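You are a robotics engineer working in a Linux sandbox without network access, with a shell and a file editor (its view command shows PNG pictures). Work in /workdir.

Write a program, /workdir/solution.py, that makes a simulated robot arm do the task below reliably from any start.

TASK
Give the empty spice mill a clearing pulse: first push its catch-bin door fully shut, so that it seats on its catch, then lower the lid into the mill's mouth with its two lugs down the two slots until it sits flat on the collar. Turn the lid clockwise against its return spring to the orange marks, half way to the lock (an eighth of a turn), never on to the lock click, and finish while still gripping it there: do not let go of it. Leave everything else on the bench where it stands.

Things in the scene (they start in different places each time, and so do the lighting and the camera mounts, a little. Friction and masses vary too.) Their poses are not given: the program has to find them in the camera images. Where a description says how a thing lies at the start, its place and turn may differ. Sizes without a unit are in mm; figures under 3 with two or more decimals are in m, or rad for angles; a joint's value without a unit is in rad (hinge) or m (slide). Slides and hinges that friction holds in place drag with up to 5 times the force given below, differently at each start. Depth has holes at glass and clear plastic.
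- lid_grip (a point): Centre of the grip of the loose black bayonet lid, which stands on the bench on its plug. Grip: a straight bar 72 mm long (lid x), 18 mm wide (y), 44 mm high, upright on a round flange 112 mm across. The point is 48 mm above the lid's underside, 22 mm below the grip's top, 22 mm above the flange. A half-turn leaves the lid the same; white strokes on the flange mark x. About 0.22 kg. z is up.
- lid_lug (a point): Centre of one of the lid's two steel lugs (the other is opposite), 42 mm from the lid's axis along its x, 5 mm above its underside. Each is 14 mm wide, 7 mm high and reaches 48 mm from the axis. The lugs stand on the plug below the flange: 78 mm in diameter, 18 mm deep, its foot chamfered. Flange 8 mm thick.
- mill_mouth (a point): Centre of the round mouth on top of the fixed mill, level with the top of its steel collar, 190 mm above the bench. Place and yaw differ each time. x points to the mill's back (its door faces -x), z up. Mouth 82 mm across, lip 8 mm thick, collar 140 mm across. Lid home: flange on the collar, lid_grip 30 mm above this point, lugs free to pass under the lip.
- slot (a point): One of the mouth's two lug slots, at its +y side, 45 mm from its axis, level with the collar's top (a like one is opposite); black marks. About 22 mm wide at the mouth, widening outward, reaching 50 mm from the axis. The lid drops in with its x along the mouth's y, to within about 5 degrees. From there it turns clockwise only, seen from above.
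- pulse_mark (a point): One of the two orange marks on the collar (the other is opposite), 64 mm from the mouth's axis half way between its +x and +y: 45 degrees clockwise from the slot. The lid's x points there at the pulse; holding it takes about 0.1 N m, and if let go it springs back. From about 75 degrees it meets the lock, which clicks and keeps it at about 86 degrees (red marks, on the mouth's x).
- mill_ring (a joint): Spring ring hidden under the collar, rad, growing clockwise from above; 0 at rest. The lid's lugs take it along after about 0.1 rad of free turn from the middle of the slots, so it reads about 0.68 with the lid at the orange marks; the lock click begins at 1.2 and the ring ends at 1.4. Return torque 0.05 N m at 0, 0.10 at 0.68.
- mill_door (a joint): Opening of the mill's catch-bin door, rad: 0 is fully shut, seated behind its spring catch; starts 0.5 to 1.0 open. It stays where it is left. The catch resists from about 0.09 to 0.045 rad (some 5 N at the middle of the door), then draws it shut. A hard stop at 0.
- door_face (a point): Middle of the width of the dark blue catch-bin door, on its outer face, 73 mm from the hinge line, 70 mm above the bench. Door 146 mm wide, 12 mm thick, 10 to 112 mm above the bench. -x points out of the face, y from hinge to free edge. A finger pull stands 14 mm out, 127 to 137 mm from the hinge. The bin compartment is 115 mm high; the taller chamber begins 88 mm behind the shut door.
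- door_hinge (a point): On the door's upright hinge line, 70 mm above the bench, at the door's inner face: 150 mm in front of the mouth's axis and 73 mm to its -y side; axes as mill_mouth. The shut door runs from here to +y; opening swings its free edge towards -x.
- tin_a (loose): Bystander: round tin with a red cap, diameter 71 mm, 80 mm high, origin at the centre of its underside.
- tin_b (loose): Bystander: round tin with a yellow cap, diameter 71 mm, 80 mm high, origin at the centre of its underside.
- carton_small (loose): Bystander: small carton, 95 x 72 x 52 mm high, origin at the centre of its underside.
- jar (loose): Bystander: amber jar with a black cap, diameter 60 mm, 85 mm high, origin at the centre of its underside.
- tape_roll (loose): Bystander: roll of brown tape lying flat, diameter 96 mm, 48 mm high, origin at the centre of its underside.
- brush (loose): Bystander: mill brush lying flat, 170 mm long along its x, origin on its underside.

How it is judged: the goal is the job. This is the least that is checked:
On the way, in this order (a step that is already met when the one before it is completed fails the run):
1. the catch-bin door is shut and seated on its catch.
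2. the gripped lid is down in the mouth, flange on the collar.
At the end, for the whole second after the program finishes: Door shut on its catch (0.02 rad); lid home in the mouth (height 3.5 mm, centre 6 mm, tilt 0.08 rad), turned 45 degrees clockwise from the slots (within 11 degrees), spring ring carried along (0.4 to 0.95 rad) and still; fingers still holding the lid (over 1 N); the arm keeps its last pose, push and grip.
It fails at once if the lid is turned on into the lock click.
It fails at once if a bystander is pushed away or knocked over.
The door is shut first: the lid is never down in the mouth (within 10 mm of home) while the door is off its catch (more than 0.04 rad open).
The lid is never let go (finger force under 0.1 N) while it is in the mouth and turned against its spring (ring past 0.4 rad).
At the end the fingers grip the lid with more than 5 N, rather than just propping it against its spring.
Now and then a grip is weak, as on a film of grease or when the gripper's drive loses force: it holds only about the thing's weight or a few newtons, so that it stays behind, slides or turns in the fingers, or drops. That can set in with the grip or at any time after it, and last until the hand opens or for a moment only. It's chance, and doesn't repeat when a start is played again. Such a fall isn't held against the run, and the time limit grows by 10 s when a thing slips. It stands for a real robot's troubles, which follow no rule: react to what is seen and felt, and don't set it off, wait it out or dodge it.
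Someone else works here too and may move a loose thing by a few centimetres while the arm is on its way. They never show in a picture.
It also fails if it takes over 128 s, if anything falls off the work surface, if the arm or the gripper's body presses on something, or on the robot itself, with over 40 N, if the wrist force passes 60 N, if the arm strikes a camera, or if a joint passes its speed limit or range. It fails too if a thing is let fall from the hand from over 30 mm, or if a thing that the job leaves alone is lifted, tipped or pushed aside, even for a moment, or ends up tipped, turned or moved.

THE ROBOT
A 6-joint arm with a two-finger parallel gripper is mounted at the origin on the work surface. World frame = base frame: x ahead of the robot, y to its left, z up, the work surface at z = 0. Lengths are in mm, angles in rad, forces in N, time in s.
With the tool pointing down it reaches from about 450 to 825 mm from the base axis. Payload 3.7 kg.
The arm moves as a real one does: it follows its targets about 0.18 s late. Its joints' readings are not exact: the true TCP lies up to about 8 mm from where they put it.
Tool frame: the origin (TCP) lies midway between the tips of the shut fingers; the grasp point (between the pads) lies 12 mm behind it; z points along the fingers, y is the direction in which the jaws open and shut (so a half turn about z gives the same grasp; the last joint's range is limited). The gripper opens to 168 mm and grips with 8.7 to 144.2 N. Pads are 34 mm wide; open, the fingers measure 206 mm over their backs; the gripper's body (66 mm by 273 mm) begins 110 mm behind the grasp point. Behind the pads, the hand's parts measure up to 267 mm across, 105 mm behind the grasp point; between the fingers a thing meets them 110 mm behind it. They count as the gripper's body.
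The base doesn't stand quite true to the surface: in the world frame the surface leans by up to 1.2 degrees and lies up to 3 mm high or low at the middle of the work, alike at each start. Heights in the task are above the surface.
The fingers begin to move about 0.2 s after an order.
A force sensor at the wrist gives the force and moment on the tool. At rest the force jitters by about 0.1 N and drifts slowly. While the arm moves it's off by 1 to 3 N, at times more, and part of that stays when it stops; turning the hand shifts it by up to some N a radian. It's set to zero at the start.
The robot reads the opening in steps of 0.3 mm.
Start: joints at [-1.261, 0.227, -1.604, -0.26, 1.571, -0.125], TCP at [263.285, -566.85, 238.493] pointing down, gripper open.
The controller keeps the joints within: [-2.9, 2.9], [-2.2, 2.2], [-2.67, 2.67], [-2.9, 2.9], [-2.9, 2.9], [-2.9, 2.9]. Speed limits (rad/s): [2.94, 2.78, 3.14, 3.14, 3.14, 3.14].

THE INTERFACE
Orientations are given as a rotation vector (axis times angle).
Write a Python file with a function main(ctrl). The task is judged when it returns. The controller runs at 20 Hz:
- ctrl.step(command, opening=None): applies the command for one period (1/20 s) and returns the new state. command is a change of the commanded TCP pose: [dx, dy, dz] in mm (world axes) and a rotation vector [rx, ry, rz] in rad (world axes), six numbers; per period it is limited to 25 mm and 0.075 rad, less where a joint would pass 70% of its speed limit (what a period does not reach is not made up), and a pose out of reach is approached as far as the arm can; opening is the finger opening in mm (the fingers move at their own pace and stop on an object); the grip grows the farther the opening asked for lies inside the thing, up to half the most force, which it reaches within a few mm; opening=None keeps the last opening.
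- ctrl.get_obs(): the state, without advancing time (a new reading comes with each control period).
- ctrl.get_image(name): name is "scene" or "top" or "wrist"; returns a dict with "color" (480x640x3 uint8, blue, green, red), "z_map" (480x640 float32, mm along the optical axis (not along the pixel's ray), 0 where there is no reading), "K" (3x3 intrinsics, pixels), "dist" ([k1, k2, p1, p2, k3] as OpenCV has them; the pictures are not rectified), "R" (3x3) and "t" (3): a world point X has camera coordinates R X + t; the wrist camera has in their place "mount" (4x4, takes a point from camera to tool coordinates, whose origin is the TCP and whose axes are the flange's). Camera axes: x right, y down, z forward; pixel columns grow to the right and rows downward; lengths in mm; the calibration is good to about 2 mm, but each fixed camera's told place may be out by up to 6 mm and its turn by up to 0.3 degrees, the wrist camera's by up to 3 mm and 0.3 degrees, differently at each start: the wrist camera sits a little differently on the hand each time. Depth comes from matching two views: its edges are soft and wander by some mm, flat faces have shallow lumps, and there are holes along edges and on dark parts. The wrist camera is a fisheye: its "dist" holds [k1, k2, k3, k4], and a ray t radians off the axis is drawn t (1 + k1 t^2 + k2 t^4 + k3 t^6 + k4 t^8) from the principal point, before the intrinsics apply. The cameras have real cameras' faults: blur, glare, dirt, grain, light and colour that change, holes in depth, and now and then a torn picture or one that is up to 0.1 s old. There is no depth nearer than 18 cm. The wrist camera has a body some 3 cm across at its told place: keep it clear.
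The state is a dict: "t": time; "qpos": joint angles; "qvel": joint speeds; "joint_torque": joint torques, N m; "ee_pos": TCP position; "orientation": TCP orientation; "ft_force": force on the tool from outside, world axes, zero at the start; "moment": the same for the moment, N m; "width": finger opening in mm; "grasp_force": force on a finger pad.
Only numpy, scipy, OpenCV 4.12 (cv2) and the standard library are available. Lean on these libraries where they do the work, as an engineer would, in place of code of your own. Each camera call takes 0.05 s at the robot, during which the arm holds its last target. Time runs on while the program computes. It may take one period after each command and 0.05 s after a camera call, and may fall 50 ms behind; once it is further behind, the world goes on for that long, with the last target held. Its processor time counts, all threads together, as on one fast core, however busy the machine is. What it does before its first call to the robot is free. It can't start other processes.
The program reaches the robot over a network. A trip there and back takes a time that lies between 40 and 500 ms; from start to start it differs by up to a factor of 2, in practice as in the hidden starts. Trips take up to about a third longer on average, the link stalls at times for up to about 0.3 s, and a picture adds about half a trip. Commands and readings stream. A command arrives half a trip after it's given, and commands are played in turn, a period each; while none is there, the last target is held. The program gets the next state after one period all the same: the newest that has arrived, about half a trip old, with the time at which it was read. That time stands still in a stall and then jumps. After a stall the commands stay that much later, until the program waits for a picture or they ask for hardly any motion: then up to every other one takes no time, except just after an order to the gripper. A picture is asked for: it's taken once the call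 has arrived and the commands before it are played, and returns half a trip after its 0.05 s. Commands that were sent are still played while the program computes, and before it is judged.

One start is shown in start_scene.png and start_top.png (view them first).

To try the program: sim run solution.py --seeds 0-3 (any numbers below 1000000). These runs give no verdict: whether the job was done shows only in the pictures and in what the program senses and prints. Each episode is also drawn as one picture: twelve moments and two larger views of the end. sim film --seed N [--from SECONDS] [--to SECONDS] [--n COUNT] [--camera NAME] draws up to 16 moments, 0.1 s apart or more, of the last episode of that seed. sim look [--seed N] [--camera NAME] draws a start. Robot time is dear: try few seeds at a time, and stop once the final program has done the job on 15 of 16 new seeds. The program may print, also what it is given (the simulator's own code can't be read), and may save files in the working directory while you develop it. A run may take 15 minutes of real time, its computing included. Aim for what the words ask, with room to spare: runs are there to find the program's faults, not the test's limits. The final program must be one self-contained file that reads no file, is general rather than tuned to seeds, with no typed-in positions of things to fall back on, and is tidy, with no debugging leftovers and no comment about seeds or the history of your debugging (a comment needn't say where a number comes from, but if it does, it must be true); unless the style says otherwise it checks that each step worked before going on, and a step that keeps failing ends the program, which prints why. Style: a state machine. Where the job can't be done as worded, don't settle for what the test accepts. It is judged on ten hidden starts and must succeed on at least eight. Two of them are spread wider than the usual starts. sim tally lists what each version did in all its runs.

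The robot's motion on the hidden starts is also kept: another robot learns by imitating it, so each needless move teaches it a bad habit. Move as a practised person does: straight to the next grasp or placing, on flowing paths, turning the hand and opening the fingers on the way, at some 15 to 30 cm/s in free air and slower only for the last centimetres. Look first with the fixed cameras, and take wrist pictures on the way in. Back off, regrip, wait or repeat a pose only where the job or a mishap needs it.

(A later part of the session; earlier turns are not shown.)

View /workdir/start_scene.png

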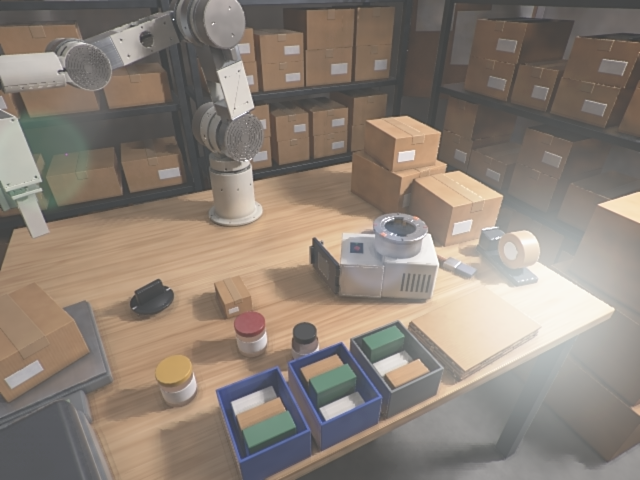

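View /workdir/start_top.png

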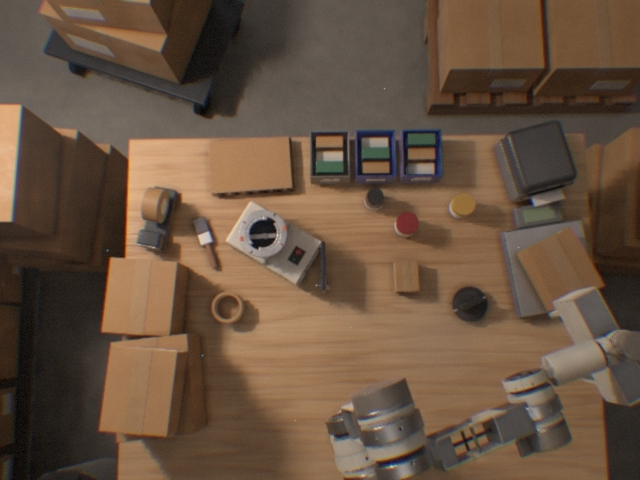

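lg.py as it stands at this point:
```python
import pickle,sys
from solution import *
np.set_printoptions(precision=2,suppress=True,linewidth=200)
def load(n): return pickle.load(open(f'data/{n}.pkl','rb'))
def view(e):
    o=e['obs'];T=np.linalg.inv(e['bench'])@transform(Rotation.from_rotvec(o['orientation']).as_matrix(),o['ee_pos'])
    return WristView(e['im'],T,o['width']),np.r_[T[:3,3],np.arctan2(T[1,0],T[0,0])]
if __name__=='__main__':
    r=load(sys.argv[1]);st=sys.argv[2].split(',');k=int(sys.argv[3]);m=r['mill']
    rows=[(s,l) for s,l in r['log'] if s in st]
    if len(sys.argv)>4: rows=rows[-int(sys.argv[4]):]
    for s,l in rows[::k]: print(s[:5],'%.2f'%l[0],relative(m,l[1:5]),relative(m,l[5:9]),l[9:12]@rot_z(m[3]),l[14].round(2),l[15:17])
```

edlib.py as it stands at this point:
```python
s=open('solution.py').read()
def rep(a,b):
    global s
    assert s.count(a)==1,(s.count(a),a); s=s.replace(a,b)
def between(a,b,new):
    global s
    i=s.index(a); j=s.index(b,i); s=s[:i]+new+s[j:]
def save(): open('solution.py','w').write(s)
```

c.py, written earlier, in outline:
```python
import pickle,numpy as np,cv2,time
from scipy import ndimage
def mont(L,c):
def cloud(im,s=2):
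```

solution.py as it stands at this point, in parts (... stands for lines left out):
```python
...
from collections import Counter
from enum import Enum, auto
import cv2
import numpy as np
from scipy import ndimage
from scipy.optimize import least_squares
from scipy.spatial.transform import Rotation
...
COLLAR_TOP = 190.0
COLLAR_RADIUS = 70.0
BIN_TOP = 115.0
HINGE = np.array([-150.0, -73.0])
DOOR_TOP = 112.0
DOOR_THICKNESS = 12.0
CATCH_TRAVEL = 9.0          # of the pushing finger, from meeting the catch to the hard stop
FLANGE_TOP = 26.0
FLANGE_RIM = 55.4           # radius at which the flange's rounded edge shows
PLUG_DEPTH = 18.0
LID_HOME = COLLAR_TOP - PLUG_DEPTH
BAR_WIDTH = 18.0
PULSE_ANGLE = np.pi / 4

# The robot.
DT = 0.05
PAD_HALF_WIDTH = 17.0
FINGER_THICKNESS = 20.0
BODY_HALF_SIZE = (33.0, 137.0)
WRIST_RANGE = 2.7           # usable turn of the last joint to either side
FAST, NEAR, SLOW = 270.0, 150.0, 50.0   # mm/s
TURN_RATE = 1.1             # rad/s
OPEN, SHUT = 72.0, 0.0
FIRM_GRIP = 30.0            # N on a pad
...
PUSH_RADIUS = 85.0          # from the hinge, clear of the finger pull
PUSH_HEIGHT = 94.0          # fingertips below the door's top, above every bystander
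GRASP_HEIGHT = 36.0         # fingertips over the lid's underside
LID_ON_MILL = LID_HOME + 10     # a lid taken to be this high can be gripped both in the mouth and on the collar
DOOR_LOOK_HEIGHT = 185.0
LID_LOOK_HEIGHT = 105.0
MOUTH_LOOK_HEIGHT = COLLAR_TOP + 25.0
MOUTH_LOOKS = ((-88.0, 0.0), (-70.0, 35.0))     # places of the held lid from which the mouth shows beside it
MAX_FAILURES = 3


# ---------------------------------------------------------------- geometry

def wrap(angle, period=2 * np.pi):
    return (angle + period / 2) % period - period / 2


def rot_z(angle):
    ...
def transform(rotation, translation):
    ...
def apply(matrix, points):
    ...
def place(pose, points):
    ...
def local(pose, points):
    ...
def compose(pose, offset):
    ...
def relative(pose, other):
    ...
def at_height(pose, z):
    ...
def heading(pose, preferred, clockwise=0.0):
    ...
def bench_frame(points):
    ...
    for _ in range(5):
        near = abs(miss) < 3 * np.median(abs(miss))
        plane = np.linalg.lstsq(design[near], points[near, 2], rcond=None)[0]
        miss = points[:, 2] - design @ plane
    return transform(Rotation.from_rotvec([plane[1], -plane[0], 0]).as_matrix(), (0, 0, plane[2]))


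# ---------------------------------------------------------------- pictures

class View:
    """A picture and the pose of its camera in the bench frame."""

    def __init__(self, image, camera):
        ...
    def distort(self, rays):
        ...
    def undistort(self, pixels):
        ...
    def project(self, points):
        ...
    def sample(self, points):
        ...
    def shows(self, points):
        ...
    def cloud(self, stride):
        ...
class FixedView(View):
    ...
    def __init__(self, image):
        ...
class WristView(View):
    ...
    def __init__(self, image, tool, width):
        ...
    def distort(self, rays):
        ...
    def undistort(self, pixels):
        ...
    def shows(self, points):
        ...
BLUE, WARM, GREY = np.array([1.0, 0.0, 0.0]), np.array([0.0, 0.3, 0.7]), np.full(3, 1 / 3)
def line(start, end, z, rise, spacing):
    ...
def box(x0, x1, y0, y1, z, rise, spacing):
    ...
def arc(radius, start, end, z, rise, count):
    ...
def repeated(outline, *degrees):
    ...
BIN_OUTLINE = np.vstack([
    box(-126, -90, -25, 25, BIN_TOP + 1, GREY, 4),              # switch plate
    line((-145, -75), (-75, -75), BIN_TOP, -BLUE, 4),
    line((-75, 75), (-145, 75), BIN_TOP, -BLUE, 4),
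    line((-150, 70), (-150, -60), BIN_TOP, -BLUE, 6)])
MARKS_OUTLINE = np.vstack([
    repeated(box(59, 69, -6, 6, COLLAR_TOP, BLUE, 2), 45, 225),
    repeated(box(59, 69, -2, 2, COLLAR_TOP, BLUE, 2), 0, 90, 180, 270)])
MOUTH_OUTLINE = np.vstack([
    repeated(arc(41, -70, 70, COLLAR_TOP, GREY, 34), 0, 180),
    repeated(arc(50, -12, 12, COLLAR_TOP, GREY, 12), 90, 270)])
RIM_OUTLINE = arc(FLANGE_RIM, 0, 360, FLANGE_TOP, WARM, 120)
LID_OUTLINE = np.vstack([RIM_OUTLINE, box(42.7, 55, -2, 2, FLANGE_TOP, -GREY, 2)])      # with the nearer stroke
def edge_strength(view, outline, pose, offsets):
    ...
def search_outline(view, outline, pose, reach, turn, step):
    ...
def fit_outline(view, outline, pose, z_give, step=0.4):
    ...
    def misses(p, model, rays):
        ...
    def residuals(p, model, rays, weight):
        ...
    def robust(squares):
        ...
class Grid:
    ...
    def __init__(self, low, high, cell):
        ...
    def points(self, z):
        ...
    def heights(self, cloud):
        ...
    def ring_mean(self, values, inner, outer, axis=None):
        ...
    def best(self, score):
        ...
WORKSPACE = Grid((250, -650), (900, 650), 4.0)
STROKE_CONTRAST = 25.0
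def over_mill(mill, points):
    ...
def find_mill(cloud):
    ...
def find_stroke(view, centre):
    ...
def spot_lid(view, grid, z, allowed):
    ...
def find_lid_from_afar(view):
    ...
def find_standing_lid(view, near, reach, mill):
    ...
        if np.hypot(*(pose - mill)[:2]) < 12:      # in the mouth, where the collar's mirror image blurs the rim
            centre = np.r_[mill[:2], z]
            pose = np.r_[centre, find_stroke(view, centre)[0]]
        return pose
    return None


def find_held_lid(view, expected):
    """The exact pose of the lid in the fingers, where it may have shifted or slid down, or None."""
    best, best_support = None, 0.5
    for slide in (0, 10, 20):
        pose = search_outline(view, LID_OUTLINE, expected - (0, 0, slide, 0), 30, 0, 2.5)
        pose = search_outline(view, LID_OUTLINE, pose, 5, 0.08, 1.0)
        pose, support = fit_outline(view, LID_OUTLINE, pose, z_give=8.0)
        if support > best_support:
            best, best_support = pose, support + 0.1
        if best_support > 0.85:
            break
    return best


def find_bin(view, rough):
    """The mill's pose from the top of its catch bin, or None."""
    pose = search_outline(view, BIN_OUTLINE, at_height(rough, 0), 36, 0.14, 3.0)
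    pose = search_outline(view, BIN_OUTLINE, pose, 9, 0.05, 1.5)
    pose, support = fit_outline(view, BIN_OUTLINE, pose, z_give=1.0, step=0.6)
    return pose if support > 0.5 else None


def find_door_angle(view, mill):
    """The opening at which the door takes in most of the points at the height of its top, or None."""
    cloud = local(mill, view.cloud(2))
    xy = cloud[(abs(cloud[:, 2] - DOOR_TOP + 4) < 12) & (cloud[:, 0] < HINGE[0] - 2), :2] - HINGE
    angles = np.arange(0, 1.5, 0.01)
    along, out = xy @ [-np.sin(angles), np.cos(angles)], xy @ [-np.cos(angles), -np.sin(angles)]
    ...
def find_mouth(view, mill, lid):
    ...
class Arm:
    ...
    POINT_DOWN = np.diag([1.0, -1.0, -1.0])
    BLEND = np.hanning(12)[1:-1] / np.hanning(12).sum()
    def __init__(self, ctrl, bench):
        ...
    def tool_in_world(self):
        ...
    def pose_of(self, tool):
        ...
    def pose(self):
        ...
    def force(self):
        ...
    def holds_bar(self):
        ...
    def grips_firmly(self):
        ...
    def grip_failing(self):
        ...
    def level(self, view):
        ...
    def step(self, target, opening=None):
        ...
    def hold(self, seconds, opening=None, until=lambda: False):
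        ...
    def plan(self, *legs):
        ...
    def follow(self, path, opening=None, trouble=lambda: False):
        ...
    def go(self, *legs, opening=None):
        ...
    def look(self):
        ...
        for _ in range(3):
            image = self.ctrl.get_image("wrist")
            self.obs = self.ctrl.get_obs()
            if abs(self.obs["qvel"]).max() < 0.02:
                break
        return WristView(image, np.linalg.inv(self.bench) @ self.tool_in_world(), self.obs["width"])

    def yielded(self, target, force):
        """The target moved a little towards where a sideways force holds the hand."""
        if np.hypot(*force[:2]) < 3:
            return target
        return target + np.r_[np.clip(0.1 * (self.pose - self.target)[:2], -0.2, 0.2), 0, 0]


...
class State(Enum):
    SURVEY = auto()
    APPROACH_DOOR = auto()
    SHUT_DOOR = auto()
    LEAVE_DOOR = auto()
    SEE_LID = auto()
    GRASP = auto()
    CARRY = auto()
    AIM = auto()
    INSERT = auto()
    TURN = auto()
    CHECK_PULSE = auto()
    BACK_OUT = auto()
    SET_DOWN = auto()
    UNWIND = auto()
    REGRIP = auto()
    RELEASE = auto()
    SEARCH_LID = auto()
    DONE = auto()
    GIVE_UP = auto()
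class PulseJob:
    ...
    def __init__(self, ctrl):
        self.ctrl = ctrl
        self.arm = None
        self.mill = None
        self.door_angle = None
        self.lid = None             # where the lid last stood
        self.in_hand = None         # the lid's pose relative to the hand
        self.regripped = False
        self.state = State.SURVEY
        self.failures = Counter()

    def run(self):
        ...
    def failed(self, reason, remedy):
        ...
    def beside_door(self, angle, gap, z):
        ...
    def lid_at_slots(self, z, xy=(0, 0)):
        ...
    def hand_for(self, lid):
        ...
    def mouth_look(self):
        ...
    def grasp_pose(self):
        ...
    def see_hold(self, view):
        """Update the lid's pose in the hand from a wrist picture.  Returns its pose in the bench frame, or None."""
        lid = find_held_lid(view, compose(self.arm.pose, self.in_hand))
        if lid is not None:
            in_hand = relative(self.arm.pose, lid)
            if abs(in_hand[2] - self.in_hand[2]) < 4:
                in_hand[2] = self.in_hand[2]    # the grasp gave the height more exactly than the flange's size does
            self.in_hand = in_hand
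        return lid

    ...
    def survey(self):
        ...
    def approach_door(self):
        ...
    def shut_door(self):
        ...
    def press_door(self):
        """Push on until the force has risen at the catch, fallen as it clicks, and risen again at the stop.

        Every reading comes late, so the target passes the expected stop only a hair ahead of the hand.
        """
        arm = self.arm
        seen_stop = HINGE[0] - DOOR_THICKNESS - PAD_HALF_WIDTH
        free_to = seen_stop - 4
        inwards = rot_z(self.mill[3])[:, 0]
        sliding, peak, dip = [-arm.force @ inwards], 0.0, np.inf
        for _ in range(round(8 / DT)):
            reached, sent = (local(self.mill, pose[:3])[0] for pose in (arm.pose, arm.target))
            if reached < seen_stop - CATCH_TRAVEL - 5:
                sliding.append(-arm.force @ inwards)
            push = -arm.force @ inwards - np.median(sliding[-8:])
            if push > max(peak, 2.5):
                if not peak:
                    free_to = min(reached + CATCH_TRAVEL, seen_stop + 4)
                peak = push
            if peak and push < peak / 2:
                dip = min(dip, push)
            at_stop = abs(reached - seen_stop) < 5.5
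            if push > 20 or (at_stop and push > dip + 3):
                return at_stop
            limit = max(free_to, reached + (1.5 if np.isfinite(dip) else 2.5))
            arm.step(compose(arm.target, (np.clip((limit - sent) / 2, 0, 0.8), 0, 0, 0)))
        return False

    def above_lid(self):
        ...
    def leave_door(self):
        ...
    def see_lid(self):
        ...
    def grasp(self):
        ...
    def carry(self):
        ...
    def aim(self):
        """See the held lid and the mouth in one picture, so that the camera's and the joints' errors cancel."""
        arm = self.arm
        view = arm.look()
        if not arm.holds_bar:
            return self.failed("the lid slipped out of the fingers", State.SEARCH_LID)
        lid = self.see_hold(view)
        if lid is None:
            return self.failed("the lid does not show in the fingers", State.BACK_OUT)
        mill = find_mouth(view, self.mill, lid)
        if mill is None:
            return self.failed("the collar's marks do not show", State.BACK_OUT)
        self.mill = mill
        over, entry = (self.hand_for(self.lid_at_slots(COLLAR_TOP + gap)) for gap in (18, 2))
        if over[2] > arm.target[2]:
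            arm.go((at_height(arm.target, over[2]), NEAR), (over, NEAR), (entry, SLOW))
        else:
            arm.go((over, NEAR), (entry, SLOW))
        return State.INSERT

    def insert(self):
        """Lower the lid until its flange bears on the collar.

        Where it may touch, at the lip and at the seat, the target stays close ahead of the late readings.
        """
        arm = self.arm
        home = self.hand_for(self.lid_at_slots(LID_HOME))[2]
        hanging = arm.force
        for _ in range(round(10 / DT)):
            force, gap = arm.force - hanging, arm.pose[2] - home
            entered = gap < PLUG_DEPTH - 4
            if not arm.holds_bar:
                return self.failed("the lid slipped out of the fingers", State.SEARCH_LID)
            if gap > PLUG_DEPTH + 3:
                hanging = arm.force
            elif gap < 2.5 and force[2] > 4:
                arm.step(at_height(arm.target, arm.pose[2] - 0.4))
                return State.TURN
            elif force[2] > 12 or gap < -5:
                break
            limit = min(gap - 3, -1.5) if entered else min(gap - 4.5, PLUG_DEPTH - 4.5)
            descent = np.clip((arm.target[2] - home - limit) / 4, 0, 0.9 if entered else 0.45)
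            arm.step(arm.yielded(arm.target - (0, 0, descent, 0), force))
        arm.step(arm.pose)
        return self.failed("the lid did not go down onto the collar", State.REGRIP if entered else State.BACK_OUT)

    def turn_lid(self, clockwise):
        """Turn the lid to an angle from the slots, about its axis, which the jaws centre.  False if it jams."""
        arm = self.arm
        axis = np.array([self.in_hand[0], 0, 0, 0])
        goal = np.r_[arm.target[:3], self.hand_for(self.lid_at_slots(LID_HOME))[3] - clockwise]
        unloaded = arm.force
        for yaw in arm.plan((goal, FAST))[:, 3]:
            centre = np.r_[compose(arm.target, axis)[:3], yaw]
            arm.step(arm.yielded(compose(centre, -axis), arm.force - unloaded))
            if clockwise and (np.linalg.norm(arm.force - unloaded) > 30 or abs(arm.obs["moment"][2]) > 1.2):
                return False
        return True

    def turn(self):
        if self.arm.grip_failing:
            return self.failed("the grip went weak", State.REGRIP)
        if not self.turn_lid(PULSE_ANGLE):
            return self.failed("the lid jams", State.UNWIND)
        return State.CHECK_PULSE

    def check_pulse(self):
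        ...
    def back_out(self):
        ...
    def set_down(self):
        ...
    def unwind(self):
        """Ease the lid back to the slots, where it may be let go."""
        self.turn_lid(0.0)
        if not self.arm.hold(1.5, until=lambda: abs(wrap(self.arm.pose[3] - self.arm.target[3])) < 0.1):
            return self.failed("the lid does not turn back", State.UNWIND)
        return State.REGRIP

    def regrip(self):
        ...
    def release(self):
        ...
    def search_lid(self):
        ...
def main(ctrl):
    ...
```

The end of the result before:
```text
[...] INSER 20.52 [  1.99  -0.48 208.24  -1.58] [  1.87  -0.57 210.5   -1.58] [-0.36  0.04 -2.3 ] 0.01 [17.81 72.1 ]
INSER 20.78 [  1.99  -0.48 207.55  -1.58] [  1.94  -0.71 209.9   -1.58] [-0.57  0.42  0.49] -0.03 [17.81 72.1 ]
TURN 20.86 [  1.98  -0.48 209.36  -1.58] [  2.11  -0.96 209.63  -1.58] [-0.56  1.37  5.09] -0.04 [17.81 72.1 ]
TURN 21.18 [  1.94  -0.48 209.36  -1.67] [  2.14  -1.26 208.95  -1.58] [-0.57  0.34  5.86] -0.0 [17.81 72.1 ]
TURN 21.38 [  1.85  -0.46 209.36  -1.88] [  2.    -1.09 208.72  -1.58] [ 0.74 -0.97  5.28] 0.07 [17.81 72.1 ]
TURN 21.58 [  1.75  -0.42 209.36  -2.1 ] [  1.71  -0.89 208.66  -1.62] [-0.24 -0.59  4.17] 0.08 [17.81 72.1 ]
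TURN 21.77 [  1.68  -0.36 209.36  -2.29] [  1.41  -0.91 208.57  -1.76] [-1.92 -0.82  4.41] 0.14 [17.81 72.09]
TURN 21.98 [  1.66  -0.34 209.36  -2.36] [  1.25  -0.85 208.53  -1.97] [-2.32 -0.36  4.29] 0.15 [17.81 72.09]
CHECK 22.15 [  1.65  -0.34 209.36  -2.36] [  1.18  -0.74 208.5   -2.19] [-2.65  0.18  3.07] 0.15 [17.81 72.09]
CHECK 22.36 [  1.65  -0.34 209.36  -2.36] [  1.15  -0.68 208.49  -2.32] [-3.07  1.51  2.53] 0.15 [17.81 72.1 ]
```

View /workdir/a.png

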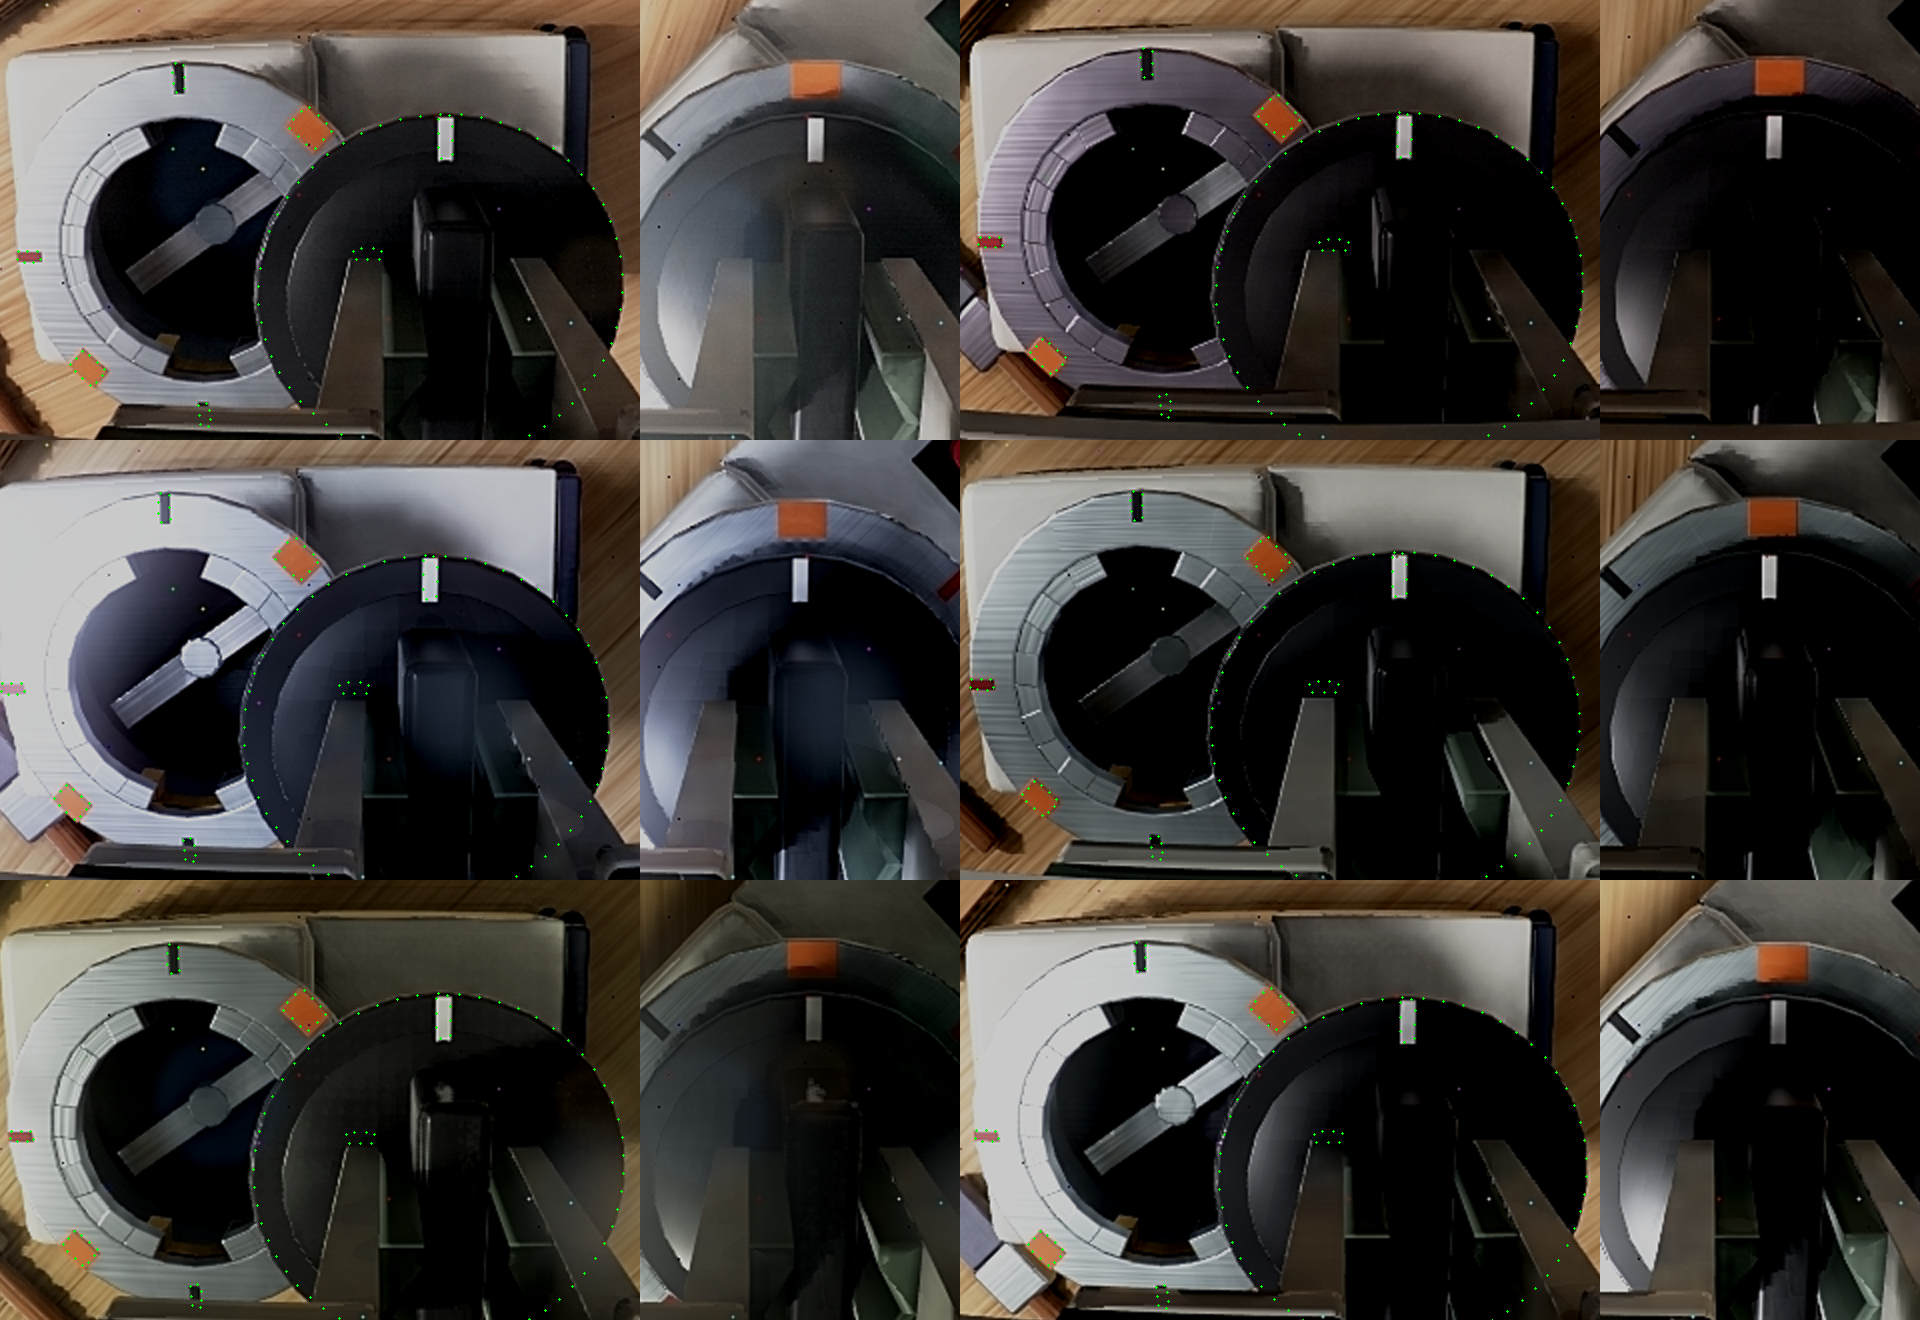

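```bash
cd /workdir; python3 lg.py r603_272 DONE 4; cat > t12.py <<'E'
from lg import *
import glob
for f in sorted(glob.glob('data/r*.pkl')):
    r=load(f[5:-4]);lg=r['log']
    if lg[-1][0]!='DONE':continue
    m=[e for e in r['ims'] if e['state']=='AIM'][0]['mill']
    d=[x for s,x in lg if s in('SHUT_DOOR','LEAVE_DOOR')]
    X=np.array([local(m,x[5:8])[0] for x in d]);Tg=np.array([local(m,x[1:4])[0] for x in d]);F=np.array([-(x[9:12]@rot_z(m[3]))[0] for x in d])
    n=sum(s=='SHUT_DOOR' for s,x in lg)
    k=np.argmax((X>-193)&(F>4));j=F[n-5:n+20].argmax()+n-5
    x=lg[-1][1];h=r['in_hand']
    print(f[5:-4],'onset %.1f stop %.1f tgt %.1f F %.0f'%(X[k],X[j],Tg[:n].max(),F[j]),'| ih',h[:2],'endF',x[9:12]@rot_z(x[4]),'err',(x[5:8]-x[1:4])@rot_z(x[4]))
E
python3 t12.py
```

```text
DONE 25.40 [  1.66  -0.54 208.96  -2.36] [  1.27   0.01 209.01  -2.36] [-20.34  13.39  21.38] 0.66 [17.81 72.13]
DONE 25.67 [  1.66  -0.54 208.96  -2.36] [  1.27   0.01 209.02  -2.36] [-20.23  13.48  21.34] 0.66 [17.81 72.13]
DONE 25.87 [  1.66  -0.54 208.96  -2.36] [  1.27   0.01 209.02  -2.36] [-20.19  13.56  21.34] 0.66 [17.81 72.13]
r550_230 onset -190.0 stop -181.1 tgt -180.0 F 3 | ih [ 0.54 -0.41] endF [ 2.03 -1.79  5.46] err [0.38 0.08 0.2 ]
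r552_250 onset -187.5 stop -178.6 tgt -177.6 F 17 | ih [-0.02 -1.83] endF [1.15 3.04 3.46] err [0.01 0.08 0.23]
r562_234 onset -188.4 stop -179.7 tgt -178.3 F 0 | ih [-0.38 -0.85] endF [2.24 2.72 8.25] err [0.44 0.8  0.36]
r564_285 onset -190.2 stop -181.2 tgt -180.5 F 20 | ih [ 0.34 -0.26] endF [ 0.18 -6.6   8.76] err [0.26 0.25 0.38]
r568_290 onset -190.0 stop -180.6 tgt -179.2 F 9 | ih [0.27 0.54] endF [ 2.08 -2.55  6.55] err [0.32 0.1  0.39]
r572_268 onset -188.8 stop -179.6 tgt -178.4 F 20 | ih [ 0.14 -1.23] endF [ 1.71 -2.6   5.23] err [0.06 0.09 0.25]
r577_285 onset -190.5 stop -180.8 tgt -179.9 F 15 | ih [0.06 1.33] endF [ 2.03 -2.3   4.97] err [0.25 0.07 0.14]
r582_237 onset -190.1 stop -180.7 tgt -179.6 F 12 | ih [ 0.54 -0.81] endF [ 0.14 -2.9   5.73] err [0.33 0.23 0.39]
r584_246 onset -188.3 stop -179.2 tgt -177.9 F 14 | ih [-0.14 -0.23] endF [ 2.66 -2.14  6.84] err [0.13 0.15 0.39]
r587_233 onset -187.3 stop -178.7 tgt -177.5 F 2 | ih [ 0.1  -0.62] endF [0.82 3.78 4.41] err [0.17 0.15 0.25]
r588_282 onset -189.2 stop -179.7 tgt -178.7 F 14 | ih [0.04 0.29] endF [1.94 0.84 7.66] err [0.41 0.56 0.35]
r594_277 onset -189.5 stop -180.0 tgt -178.9 F 20 | ih [-0.9   2.36] endF [ 1.52 -3.31  6.78] err [0.01 0.69 0.24]
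r602_239 onset -188.9 stop -179.9 tgt -178.5 F 8 | ih [ 0.13 -1.28] endF [ 1.79 -1.62  4.9 ] err [0.49 0.03 0.29]
r603_272 onset -192.0 stop -183.3 tgt -182.8 F 11 | ih [ 0.13 -1.46] endF [  4.97 -23.59  21.42] err [-0.11 -0.66  0.05]
r606_222 onset -192.1 stop -183.2 tgt -182.2 F 12 | ih [0.17 0.38] endF [ 2.83 -3.94  7.91] err [0.53 0.01 0.28]
r606_277 onset -190.5 stop -181.4 tgt -180.2 F 14 | ih [-1.13 -2.51] endF [ 3.94 -7.86 11.73] err [0.39 0.19 0.16]
r607_232 onset -190.8 stop -181.5 tgt -180.2 F 8 | ih [-0.47 -1.99] endF [ 0.12 -2.78 -2.55] err [-0.08 -0.13 -0.01]
r611_251 onset -190.2 stop -180.8 tgt -179.7 F 19 | ih [-0.   -0.37] endF [ 2.67 -3.84  6.19] err [0.33 0.06 0.28]
r612_230 onset -188.8 stop -179.2 tgt -178.1 F 14 | ih [0.14 1.95] endF [1.44 1.87 5.07] err [0.05 0.13 0.31]
```

```bash
cd /workdir; cat > ed.py <<'E'
from edlib import *
between('def find_held_lid','def find_bin','''def find_held_lid(view, expected):
    """The exact pose of the lid in the fingers, where it may have shifted or slid down, or None."""
    best, best_support = None, 0.5
    for slide in (0, 10, 20):
        pose = search_outline(view, LID_OUTLINE, expected - (0, 0, slide, 0), 30, 0, 2.5)
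        pose = search_outline(view, LID_OUTLINE, pose, 5, 0.08, 1.0)
        pose, support = fit_outline(view, LID_OUTLINE, pose, z_give=8.0)
        if support > best_support:
            best, best_support = pose, support + 0.1
        if best_support > 0.85:
            break
    if best is None:
        return None

    # The rim's size gives the height only roughly.  Depth is better, but may be missing on the dark lid.
    x, y, z = local(best, view.cloud(2)).T
    flange = z[(np.hypot(x, y) < 48) & (x > 22) & (abs(y) > 14) & (abs(z - FLANGE_TOP) < 12)]
    if len(flange) > 40:
        return best + (0, 0, np.median(flange) - FLANGE_DOME, 0)
    return at_height(best, expected[2]) if abs(best[2] - expected[2]) < 6.5 else best


''')
rep('''FLANGE_RIM = 55.4''','''FLANGE_DOME = 27.5          # height of the flange's slightly raised middle
FLANGE_RIM = 55.4''')
between('''            in_hand = relative(self.arm.pose, lid)''','''        return lid
''','''            self.in_hand = relative(self.arm.pose, lid)
''')
between('    def yielded','# -------------------------------------','''
def give_way(force):
    """One period's shift of the target that eases the part of a contact force beyond the sensor's drift."""
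    return np.r_[np.clip(0.004 * (force - np.clip(force, -3, 3)), -0.12, 0.12), 0]


''')
rep('''        self.regripped = False
''','''        self.sight_error = 0.0      # how much farther along the hand's x things are than the wrist camera says
        self.hanging = None         # the force reading with the lid hanging free
        self.regripped = False
''')
rep('free_to = seen_stop - 4','free_to = seen_stop - 5')
rep('''            at_stop = abs(reached - seen_stop) < 5.5
            if push > 20 or (at_stop and push > dip + 3):
                return at_stop
            limit = max(free_to, reached + (1.5 if np.isfinite(dip) else 2.5))
''','''            at_stop = abs(reached - seen_stop) < 7
            if at_stop and push > min(dip + 2.5, 20):
                self.sight_error = reached - seen_stop
                arm.step(compose(arm.target, (reached - sent - 0.3, 0, 0, 0)))
                return True
            if push > 20:
                break
            limit = max(free_to, reached + (0.9 if np.isfinite(dip) else 2.5))
''')
rep('''        self.mill = mill
        over,''','''        self.mill, self.hanging = mill, arm.force
        over,''')
rep('''        hanging = arm.force
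        for _''','''        for _''')
rep('arm.force - hanging','arm.force - self.hanging')
rep('''                hanging = arm.force
''','''                self.hanging = 0.7 * self.hanging + 0.3 * arm.force
''')
rep('''            arm.step(arm.yielded(arm.target - (0, 0, descent, 0), force))''','''            arm.step(arm.target + give_way(force * (1, 1, 0)) - (0, 0, descent, 0))''')
between('''        """Turn the lid to an angle''','    def turn(self)','''        """Turn the lid about its axis to an angle from the slots, bearing lightly on the collar.  False if it jams."""
        arm = self.arm
        axis = np.array([self.in_hand[0] + self.sight_error, 0, 0, 0])      # the jaws centre it along y
        goal = np.r_[arm.target[:3], self.hand_for(self.lid_at_slots(LID_HOME))[3] - clockwise]
        for yaw in np.pad(arm.plan((goal, FAST))[:, 3], (0, 12), mode="edge"):
            force = arm.force - self.hanging - (0, 0, 5)
            if clockwise and (np.linalg.norm(force) > 35 or abs(arm.obs["moment"][2]) > 1.2):
                return False
            centre = np.r_[compose(arm.target, axis)[:3], yaw]
            arm.step(compose(centre, -axis) + give_way(force))
        return True

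''')
rep('''        if not self.arm.hold(1.5, until''','''        if not self.arm.hold(1.0, until''')
save()
E
python3 ed.py; cat solution.py devtail.py > dev.py; sim run dev.py --seeds 5 | grep -v drawn & sim run dev.py --seeds 20-30 | grep -v drawn; wait
```

```text
seed 5: ran (27.87 s, 0.29 s of it while the program computed)
  peaks (forces smoothed over 0.04 s; joint_speed as a share of its limit): {'wrist_N': 16.45, 'joint_speed': 0.38}
  printed:
    DONE | SURVEY 1.4, APPROACH_DOOR 5.4, SHUT_DOOR 9.5, LEAVE_DOOR 11.8, SEE_LID 12.8, GRASP 14.7, CARRY 17.6, AIM 20.1, INSERT 22.7, TURN 24.5, CHECK_PULSE 25.5
    mill [603.07 272.27  -2.01   0.89] door 0.52 lid [ 509.67 -264.46    2.48    0.61] in_hand [ -0.17  -1.47 -36.81   0.01] support [0.93, 0.93, 0.94, 0.85]
    end force [ 3.33  0.95 -0.81] moment [ 0.28 -0.81  0.05] grip 72.06714749336243
    data/r603_272.pkl
1 run
seed 20: ran (30.8 s, 0.22 s of it while the program computed)
  peaks (forces smoothed over 0.04 s; joint_speed as a share of its limit): {'wrist_N': 10.44, 'joint_speed': 0.34}; upsets: ['lid was moved 26 mm at 10.6 s']
  printed:
    SEE_LID: the lid is not where it was; going to SEARCH_LID.
    DONE | SURVEY 1.2, APPROACH_DOOR 4.8, SHUT_DOOR 9.0, LEAVE_DOOR 11.2, SEE_LID 12.2, SEARCH_LID 14.8, SEE_LID 15.8, GRASP 17.7, CARRY 20.4, AIM 22.7, INSERT 25.8, TURN 27.5, CHECK_PULSE 28.5
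    mill [564.39 247.84  -2.14   1.01] door 0.7000000000000001 lid [ 595.62 -222.04    0.74   -0.29] in_hand [  0.36  -0.55 -36.34   0.01] support [0.95, 0.49, 0.88, 0.88, 0.95, 0.85]
    end force [ 2.8   1.46 -2.53] moment [ 0.25 -0.7   0.08] grip 50.610525012016296
    data/r564_247.pkl
seed 21: ran (26.13 s, 0.53 s of it while the program computed)
  peaks (forces smoothed over 0.04 s; joint_speed as a share of its limit): {'wrist_N': 19.5, 'joint_speed': 0.34}
  printed:
    DONE | SURVEY 1.2, APPROACH_DOOR 4.9, SHUT_DOOR 8.7, LEAVE_DOOR 11.1, SEE_LID 12.0, GRASP 13.8, CARRY 16.8, AIM 18.9, INSERT 21.3, TURN 23.1, CHECK_PULSE 24.0
    mill [600.77 257.42  -1.71   0.8 ] door 0.81 lid [ 591.21 -290.96    3.1    -0.72] in_hand [ -1.04  -0.13 -37.61  -0.  ] support [1.0, 0.98, 0.84, 0.81]
    end force [4.63 0.75 5.09] moment [-0.16 -1.11  0.11] grip 72.0617401599884
    data/r600_257.pkl
seed 22: ran (26.46 s, 0.25 s of it while the program computed)
  peaks (forces smoothed over 0.04 s; joint_speed as a share of its limit): {'wrist_N': 12.41, 'joint_speed': 0.46}
  printed:
    DONE | SURVEY 1.1, APPROACH_DOOR 4.7, SHUT_DOOR 8.4, LEAVE_DOOR 10.6, SEE_LID 11.6, GRASP 13.4, CARRY 16.5, AIM 18.7, INSERT 21.5, TURN 23.3, CHECK_PULSE 24.2
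    mill [570.32 226.73  -4.01   1.07] door 0.71 lid [ 650.98 -286.53    2.22    1.7 ] in_hand [ -0.19  -0.3  -36.71  -0.  ] support [0.83, 0.98, 0.78, 0.85]
    end force [3.06 1.5  2.26] moment [ 0.15 -0.99  0.11] grip 72.09978461265564
    data/r570_226.pkl
seed 23: ran (28.0 s, 0.56 s of it while the program computed)
  peaks (forces smoothed over 0.04 s; joint_speed as a share of its limit): {'wrist_N': 14.12, 'joint_speed': 0.35}; upsets: ['lid was moved 27 mm at 3.4 s']
  printed:
    DONE | SURVEY 1.5, APPROACH_DOOR 5.2, SHUT_DOOR 9.8, LEAVE_DOOR 12.5, SEE_LID 13.5, GRASP 15.4, CARRY 17.9, AIM 20.2, INSERT 22.9, TURN 24.8, CHECK_PULSE 25.7
    mill [592.53 261.71  -0.98   0.81] door 0.8200000000000001 lid [ 481.58 -117.38    0.78   -1.2 ] in_hand [ -3.98  -0.17 -36.58  -0.01] support [1.0, 0.53, 0.86, 0.8]
    end force [4.2 1.6 5.6] moment [ 0.08 -1.13  0.1 ] grip 71.94572925567627
    data/r592_261.pkl
seed 24: ran (25.86 s, 0.21 s of it while the program computed)
  peaks (forces smoothed over 0.04 s; joint_speed as a share of its limit): {'wrist_N': 10.88, 'joint_speed': 0.49}; upsets: ['lid was moved 35 mm at 2.5 s']
  printed:
    DONE | SURVEY 1.0, APPROACH_DOOR 4.6, SHUT_DOOR 8.5, LEAVE_DOOR 10.6, SEE_LID 11.5, GRASP 13.4, CARRY 16.3, AIM 18.5, INSERT 21.0, TURN 22.8, CHECK_PULSE 23.6
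    mill [571.85 244.23  -2.14   1.01] door 0.77 lid [ 377.83 -277.89    2.59    1.17] in_hand [  0.68   1.97 -36.46   0.01] support [0.9, 0.96, 0.88, 0.78]
    end force [3.03 2.13 0.47] moment [ 0.19 -0.85  0.11] grip 72.07038760185242
    data/r571_244.pkl
seed 25: ran (25.52 s, 0.28 s of it while the program computed)
  peaks (forces smoothed over 0.04 s; joint_speed as a share of its limit): {'wrist_N': 13.19, 'joint_speed': 0.34}
  printed:
    DONE | SURVEY 0.9, APPROACH_DOOR 4.4, SHUT_DOOR 8.2, LEAVE_DOOR 11.2, SEE_LID 12.0, GRASP 13.7, CARRY 16.1, AIM 18.3, INSERT 20.8, TURN 22.6, CHECK_PULSE 23.4
    mill [557.07 214.92  -1.19   0.94] door 0.5 lid [ 664.95 -144.76    4.     -1.41] in_hand [ -0.29   1.54 -36.78   0.01] support [0.86, 0.98, 0.93, 0.99]
    end force [2.51 1.24 1.62] moment [ 0.1  -0.82  0.11] grip 72.03066945075989
    data/r557_214.pkl
seed 26: ran (24.27 s, 0.4 s of it while the program computed)
  peaks (forces smoothed over 0.04 s; joint_speed as a share of its limit): {'wrist_N': 8.37, 'joint_speed': 0.28}
  printed:
    SEE_LID: the lid is not where it was; going to SEARCH_LID.
    SEE_LID: the lid is not where it was; going to SEARCH_LID.
    SEE_LID: the lid is not where it was; going to SEARCH_LID.
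    Giving up in SEE_LID: the lid is not where it was.
    GIVE_UP | SURVEY 0.9, APPROACH_DOOR 4.5, SHUT_DOOR 8.7, LEAVE_DOOR 11.5, SEE_LID 12.4, SEARCH_LID 14.8, SEE_LID 15.6, SEARCH_LID 18.1, SEE_LID 18.9, SEARCH_LID 21.3, SEE_LID 22.1
    mill [579.57 228.66  -1.83   1.09] door 0.91 lid [ 567.35 -314.19    3.67   -0.99] in_hand None support [0.94, 0.28, 0.86, 0.39, 0.88, 0.32, 0.88, 0.36]
    end force [ 0.36 -0.07 -0.25] moment [-0.06 -0.02  0.  ] grip 0.0
    data/r579_228.pkl
seed 27: ran (27.57 s, 0.36 s of it while the program computed)
  peaks (forces smoothed over 0.04 s; joint_speed as a share of its limit): {'wrist_N': 14.69, 'joint_speed': 0.34}; upsets: ['lid was moved 32 mm at 2.7 s']
  printed:
    DONE | SURVEY 1.1, APPROACH_DOOR 4.9, SHUT_DOOR 8.7, LEAVE_DOOR 11.6, SEE_LID 12.5, GRASP 14.6, CARRY 17.5, AIM 19.9, INSERT 22.5, TURN 24.3, CHECK_PULSE 25.3
    mill [593.76 234.28  -1.67   0.91] door 0.9500000000000001 lid [ 465.08 -308.      2.69   -1.39] in_hand [ -0.81  -2.41 -36.22   0.  ] support [0.87, 0.97, 0.9, 0.89]
    end force [3.85 2.14 5.25] moment [ 0.15 -0.92  0.12] grip 72.04844355583191
    data/r593_234.pkl
seed 28: ran (26.51 s, 0.23 s of it while the program computed)
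  peaks (forces smoothed over 0.04 s; joint_speed as a share of its limit): {'wrist_N': 14.94, 'joint_speed': 0.34}
  printed:
    DONE | SURVEY 0.9, APPROACH_DOOR 4.7, SHUT_DOOR 8.4, LEAVE_DOOR 11.2, SEE_LID 12.0, GRASP 13.8, CARRY 17.0, AIM 19.3, INSERT 21.7, TURN 23.4, CHECK_PULSE 24.4
    mill [607.77 281.12  -2.4    0.76] door 0.52 lid [ 521.37 -322.01    3.5    -1.38] in_hand [ -0.57   0.94 -36.44   0.  ] support [0.98, 0.97, 0.85, 0.89]
    end force [ 4.04 -0.22  5.74] moment [-0.28 -1.03  0.14] grip 72.09366202354431
    data/r607_281.pkl
seed 29: ran (27.22 s, 0.26 s of it while the program computed)
  peaks (forces smoothed over 0.04 s; joint_speed as a share of its limit): {'wrist_N': 15.11, 'joint_speed': 0.34}
  printed:
    DONE | SURVEY 1.1, APPROACH_DOOR 4.8, SHUT_DOOR 8.6, LEAVE_DOOR 11.4, SEE_LID 12.4, GRASP 14.2, CARRY 17.4, AIM 19.6, INSERT 22.3, TURN 24.1, CHECK_PULSE 25.0
    mill [547.18 253.11  -2.56   0.89] door 0.56 lid [ 406.54 -344.15    2.69   -1.39] in_hand [ -1.01  -0.47 -37.09   0.01] support [0.97, 0.99, 0.93, 0.82]
    end force [4.55 0.02 2.12] moment [-0.21 -1.3   0.11] grip 72.02478289604187
    data/r547_253.pkl
seed 30: ran (25.72 s, 0.25 s of it while the program computed)
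  peaks (forces smoothed over 0.04 s; joint_speed as a share of its limit): {'wrist_N': 14.28, 'joint_speed': 0.33}
  printed:
    DONE | SURVEY 1.1, APPROACH_DOOR 4.8, SHUT_DOOR 8.6, LEAVE_DOOR 10.8, SEE_LID 11.7, GRASP 13.5, CARRY 15.8, AIM 18.1, INSERT 20.8, TURN 22.6, CHECK_PULSE 23.5
    mill [561.08 247.24  -2.36   1.05] door 0.88 lid [ 535.95 -112.19    2.62   -0.42] in_hand [ -0.9   -0.56 -36.91   0.01] support [0.88, 0.92, 0.99, 0.93]
    end force [2.02 1.6  1.85] moment [ 0.28 -0.71  0.09] grip 72.10041403770447
    data/r561_247.pkl
11 run
```

```bash
cd /workdir; cat > t13.py <<'E'
import solution as S
from lg import *
from c import mont
fo,sl=S.fit_outline,S.spot_lid
last=[]
def f2(*a,**k):
    r=fo(*a,**k);last.append(r);return r
S.fit_outline=f2
L=[]
for n in sys.argv[1:]:
    r=load(n)
    for e in [e for e in r['ims'] if e['state'] in('SEE_LID','SEARCH_LID')][:2]:
        v,p=view(e);last.clear();l=find_standing_lid(v,e['lid'],80,e['mill']);print(n,last,l)
        im=np.clip(e['im']['color']*v.gain,0,255).astype(np.uint8)
        for u in v.project(place(last[0][0],LID_OUTLINE[::3,:3])): cv2.circle(im,(round(u[0]),round(u[1])),1,(0,255,0),-1)
        L.append(im[:400])
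cv2.imwrite('a.png',mont(L,3))
E
python3 t13.py r564_247 r579_228 r592_261
```

View /workdir/a.png

```text
r564_247 [(array([ 602.17, -222.08,    0.86,   -0.35]), np.float64(0.49333333333333335))] None
r564_247 [(array([ 596.6 , -221.96,    2.91,   -0.3 ]), np.float64(0.8777777777777778))] [ 596.6  -221.96    2.91   -0.3 ]
r579_228 [(array([ 566.31, -343.89,    2.2 ,   -1.43]), np.float64(0.27906976744186046))] None
r579_228 [(array([ 567.59, -314.14,    3.29,   -0.99]), np.float64(0.8571428571428571))] [ 567.59 -314.14    3.29   -0.99]
r592_261 [(array([ 481.58, -117.38,    0.78,   -1.2 ]), np.float64(0.5287356321839081))] [ 481.58 -117.38    0.78   -1.2 ]
```

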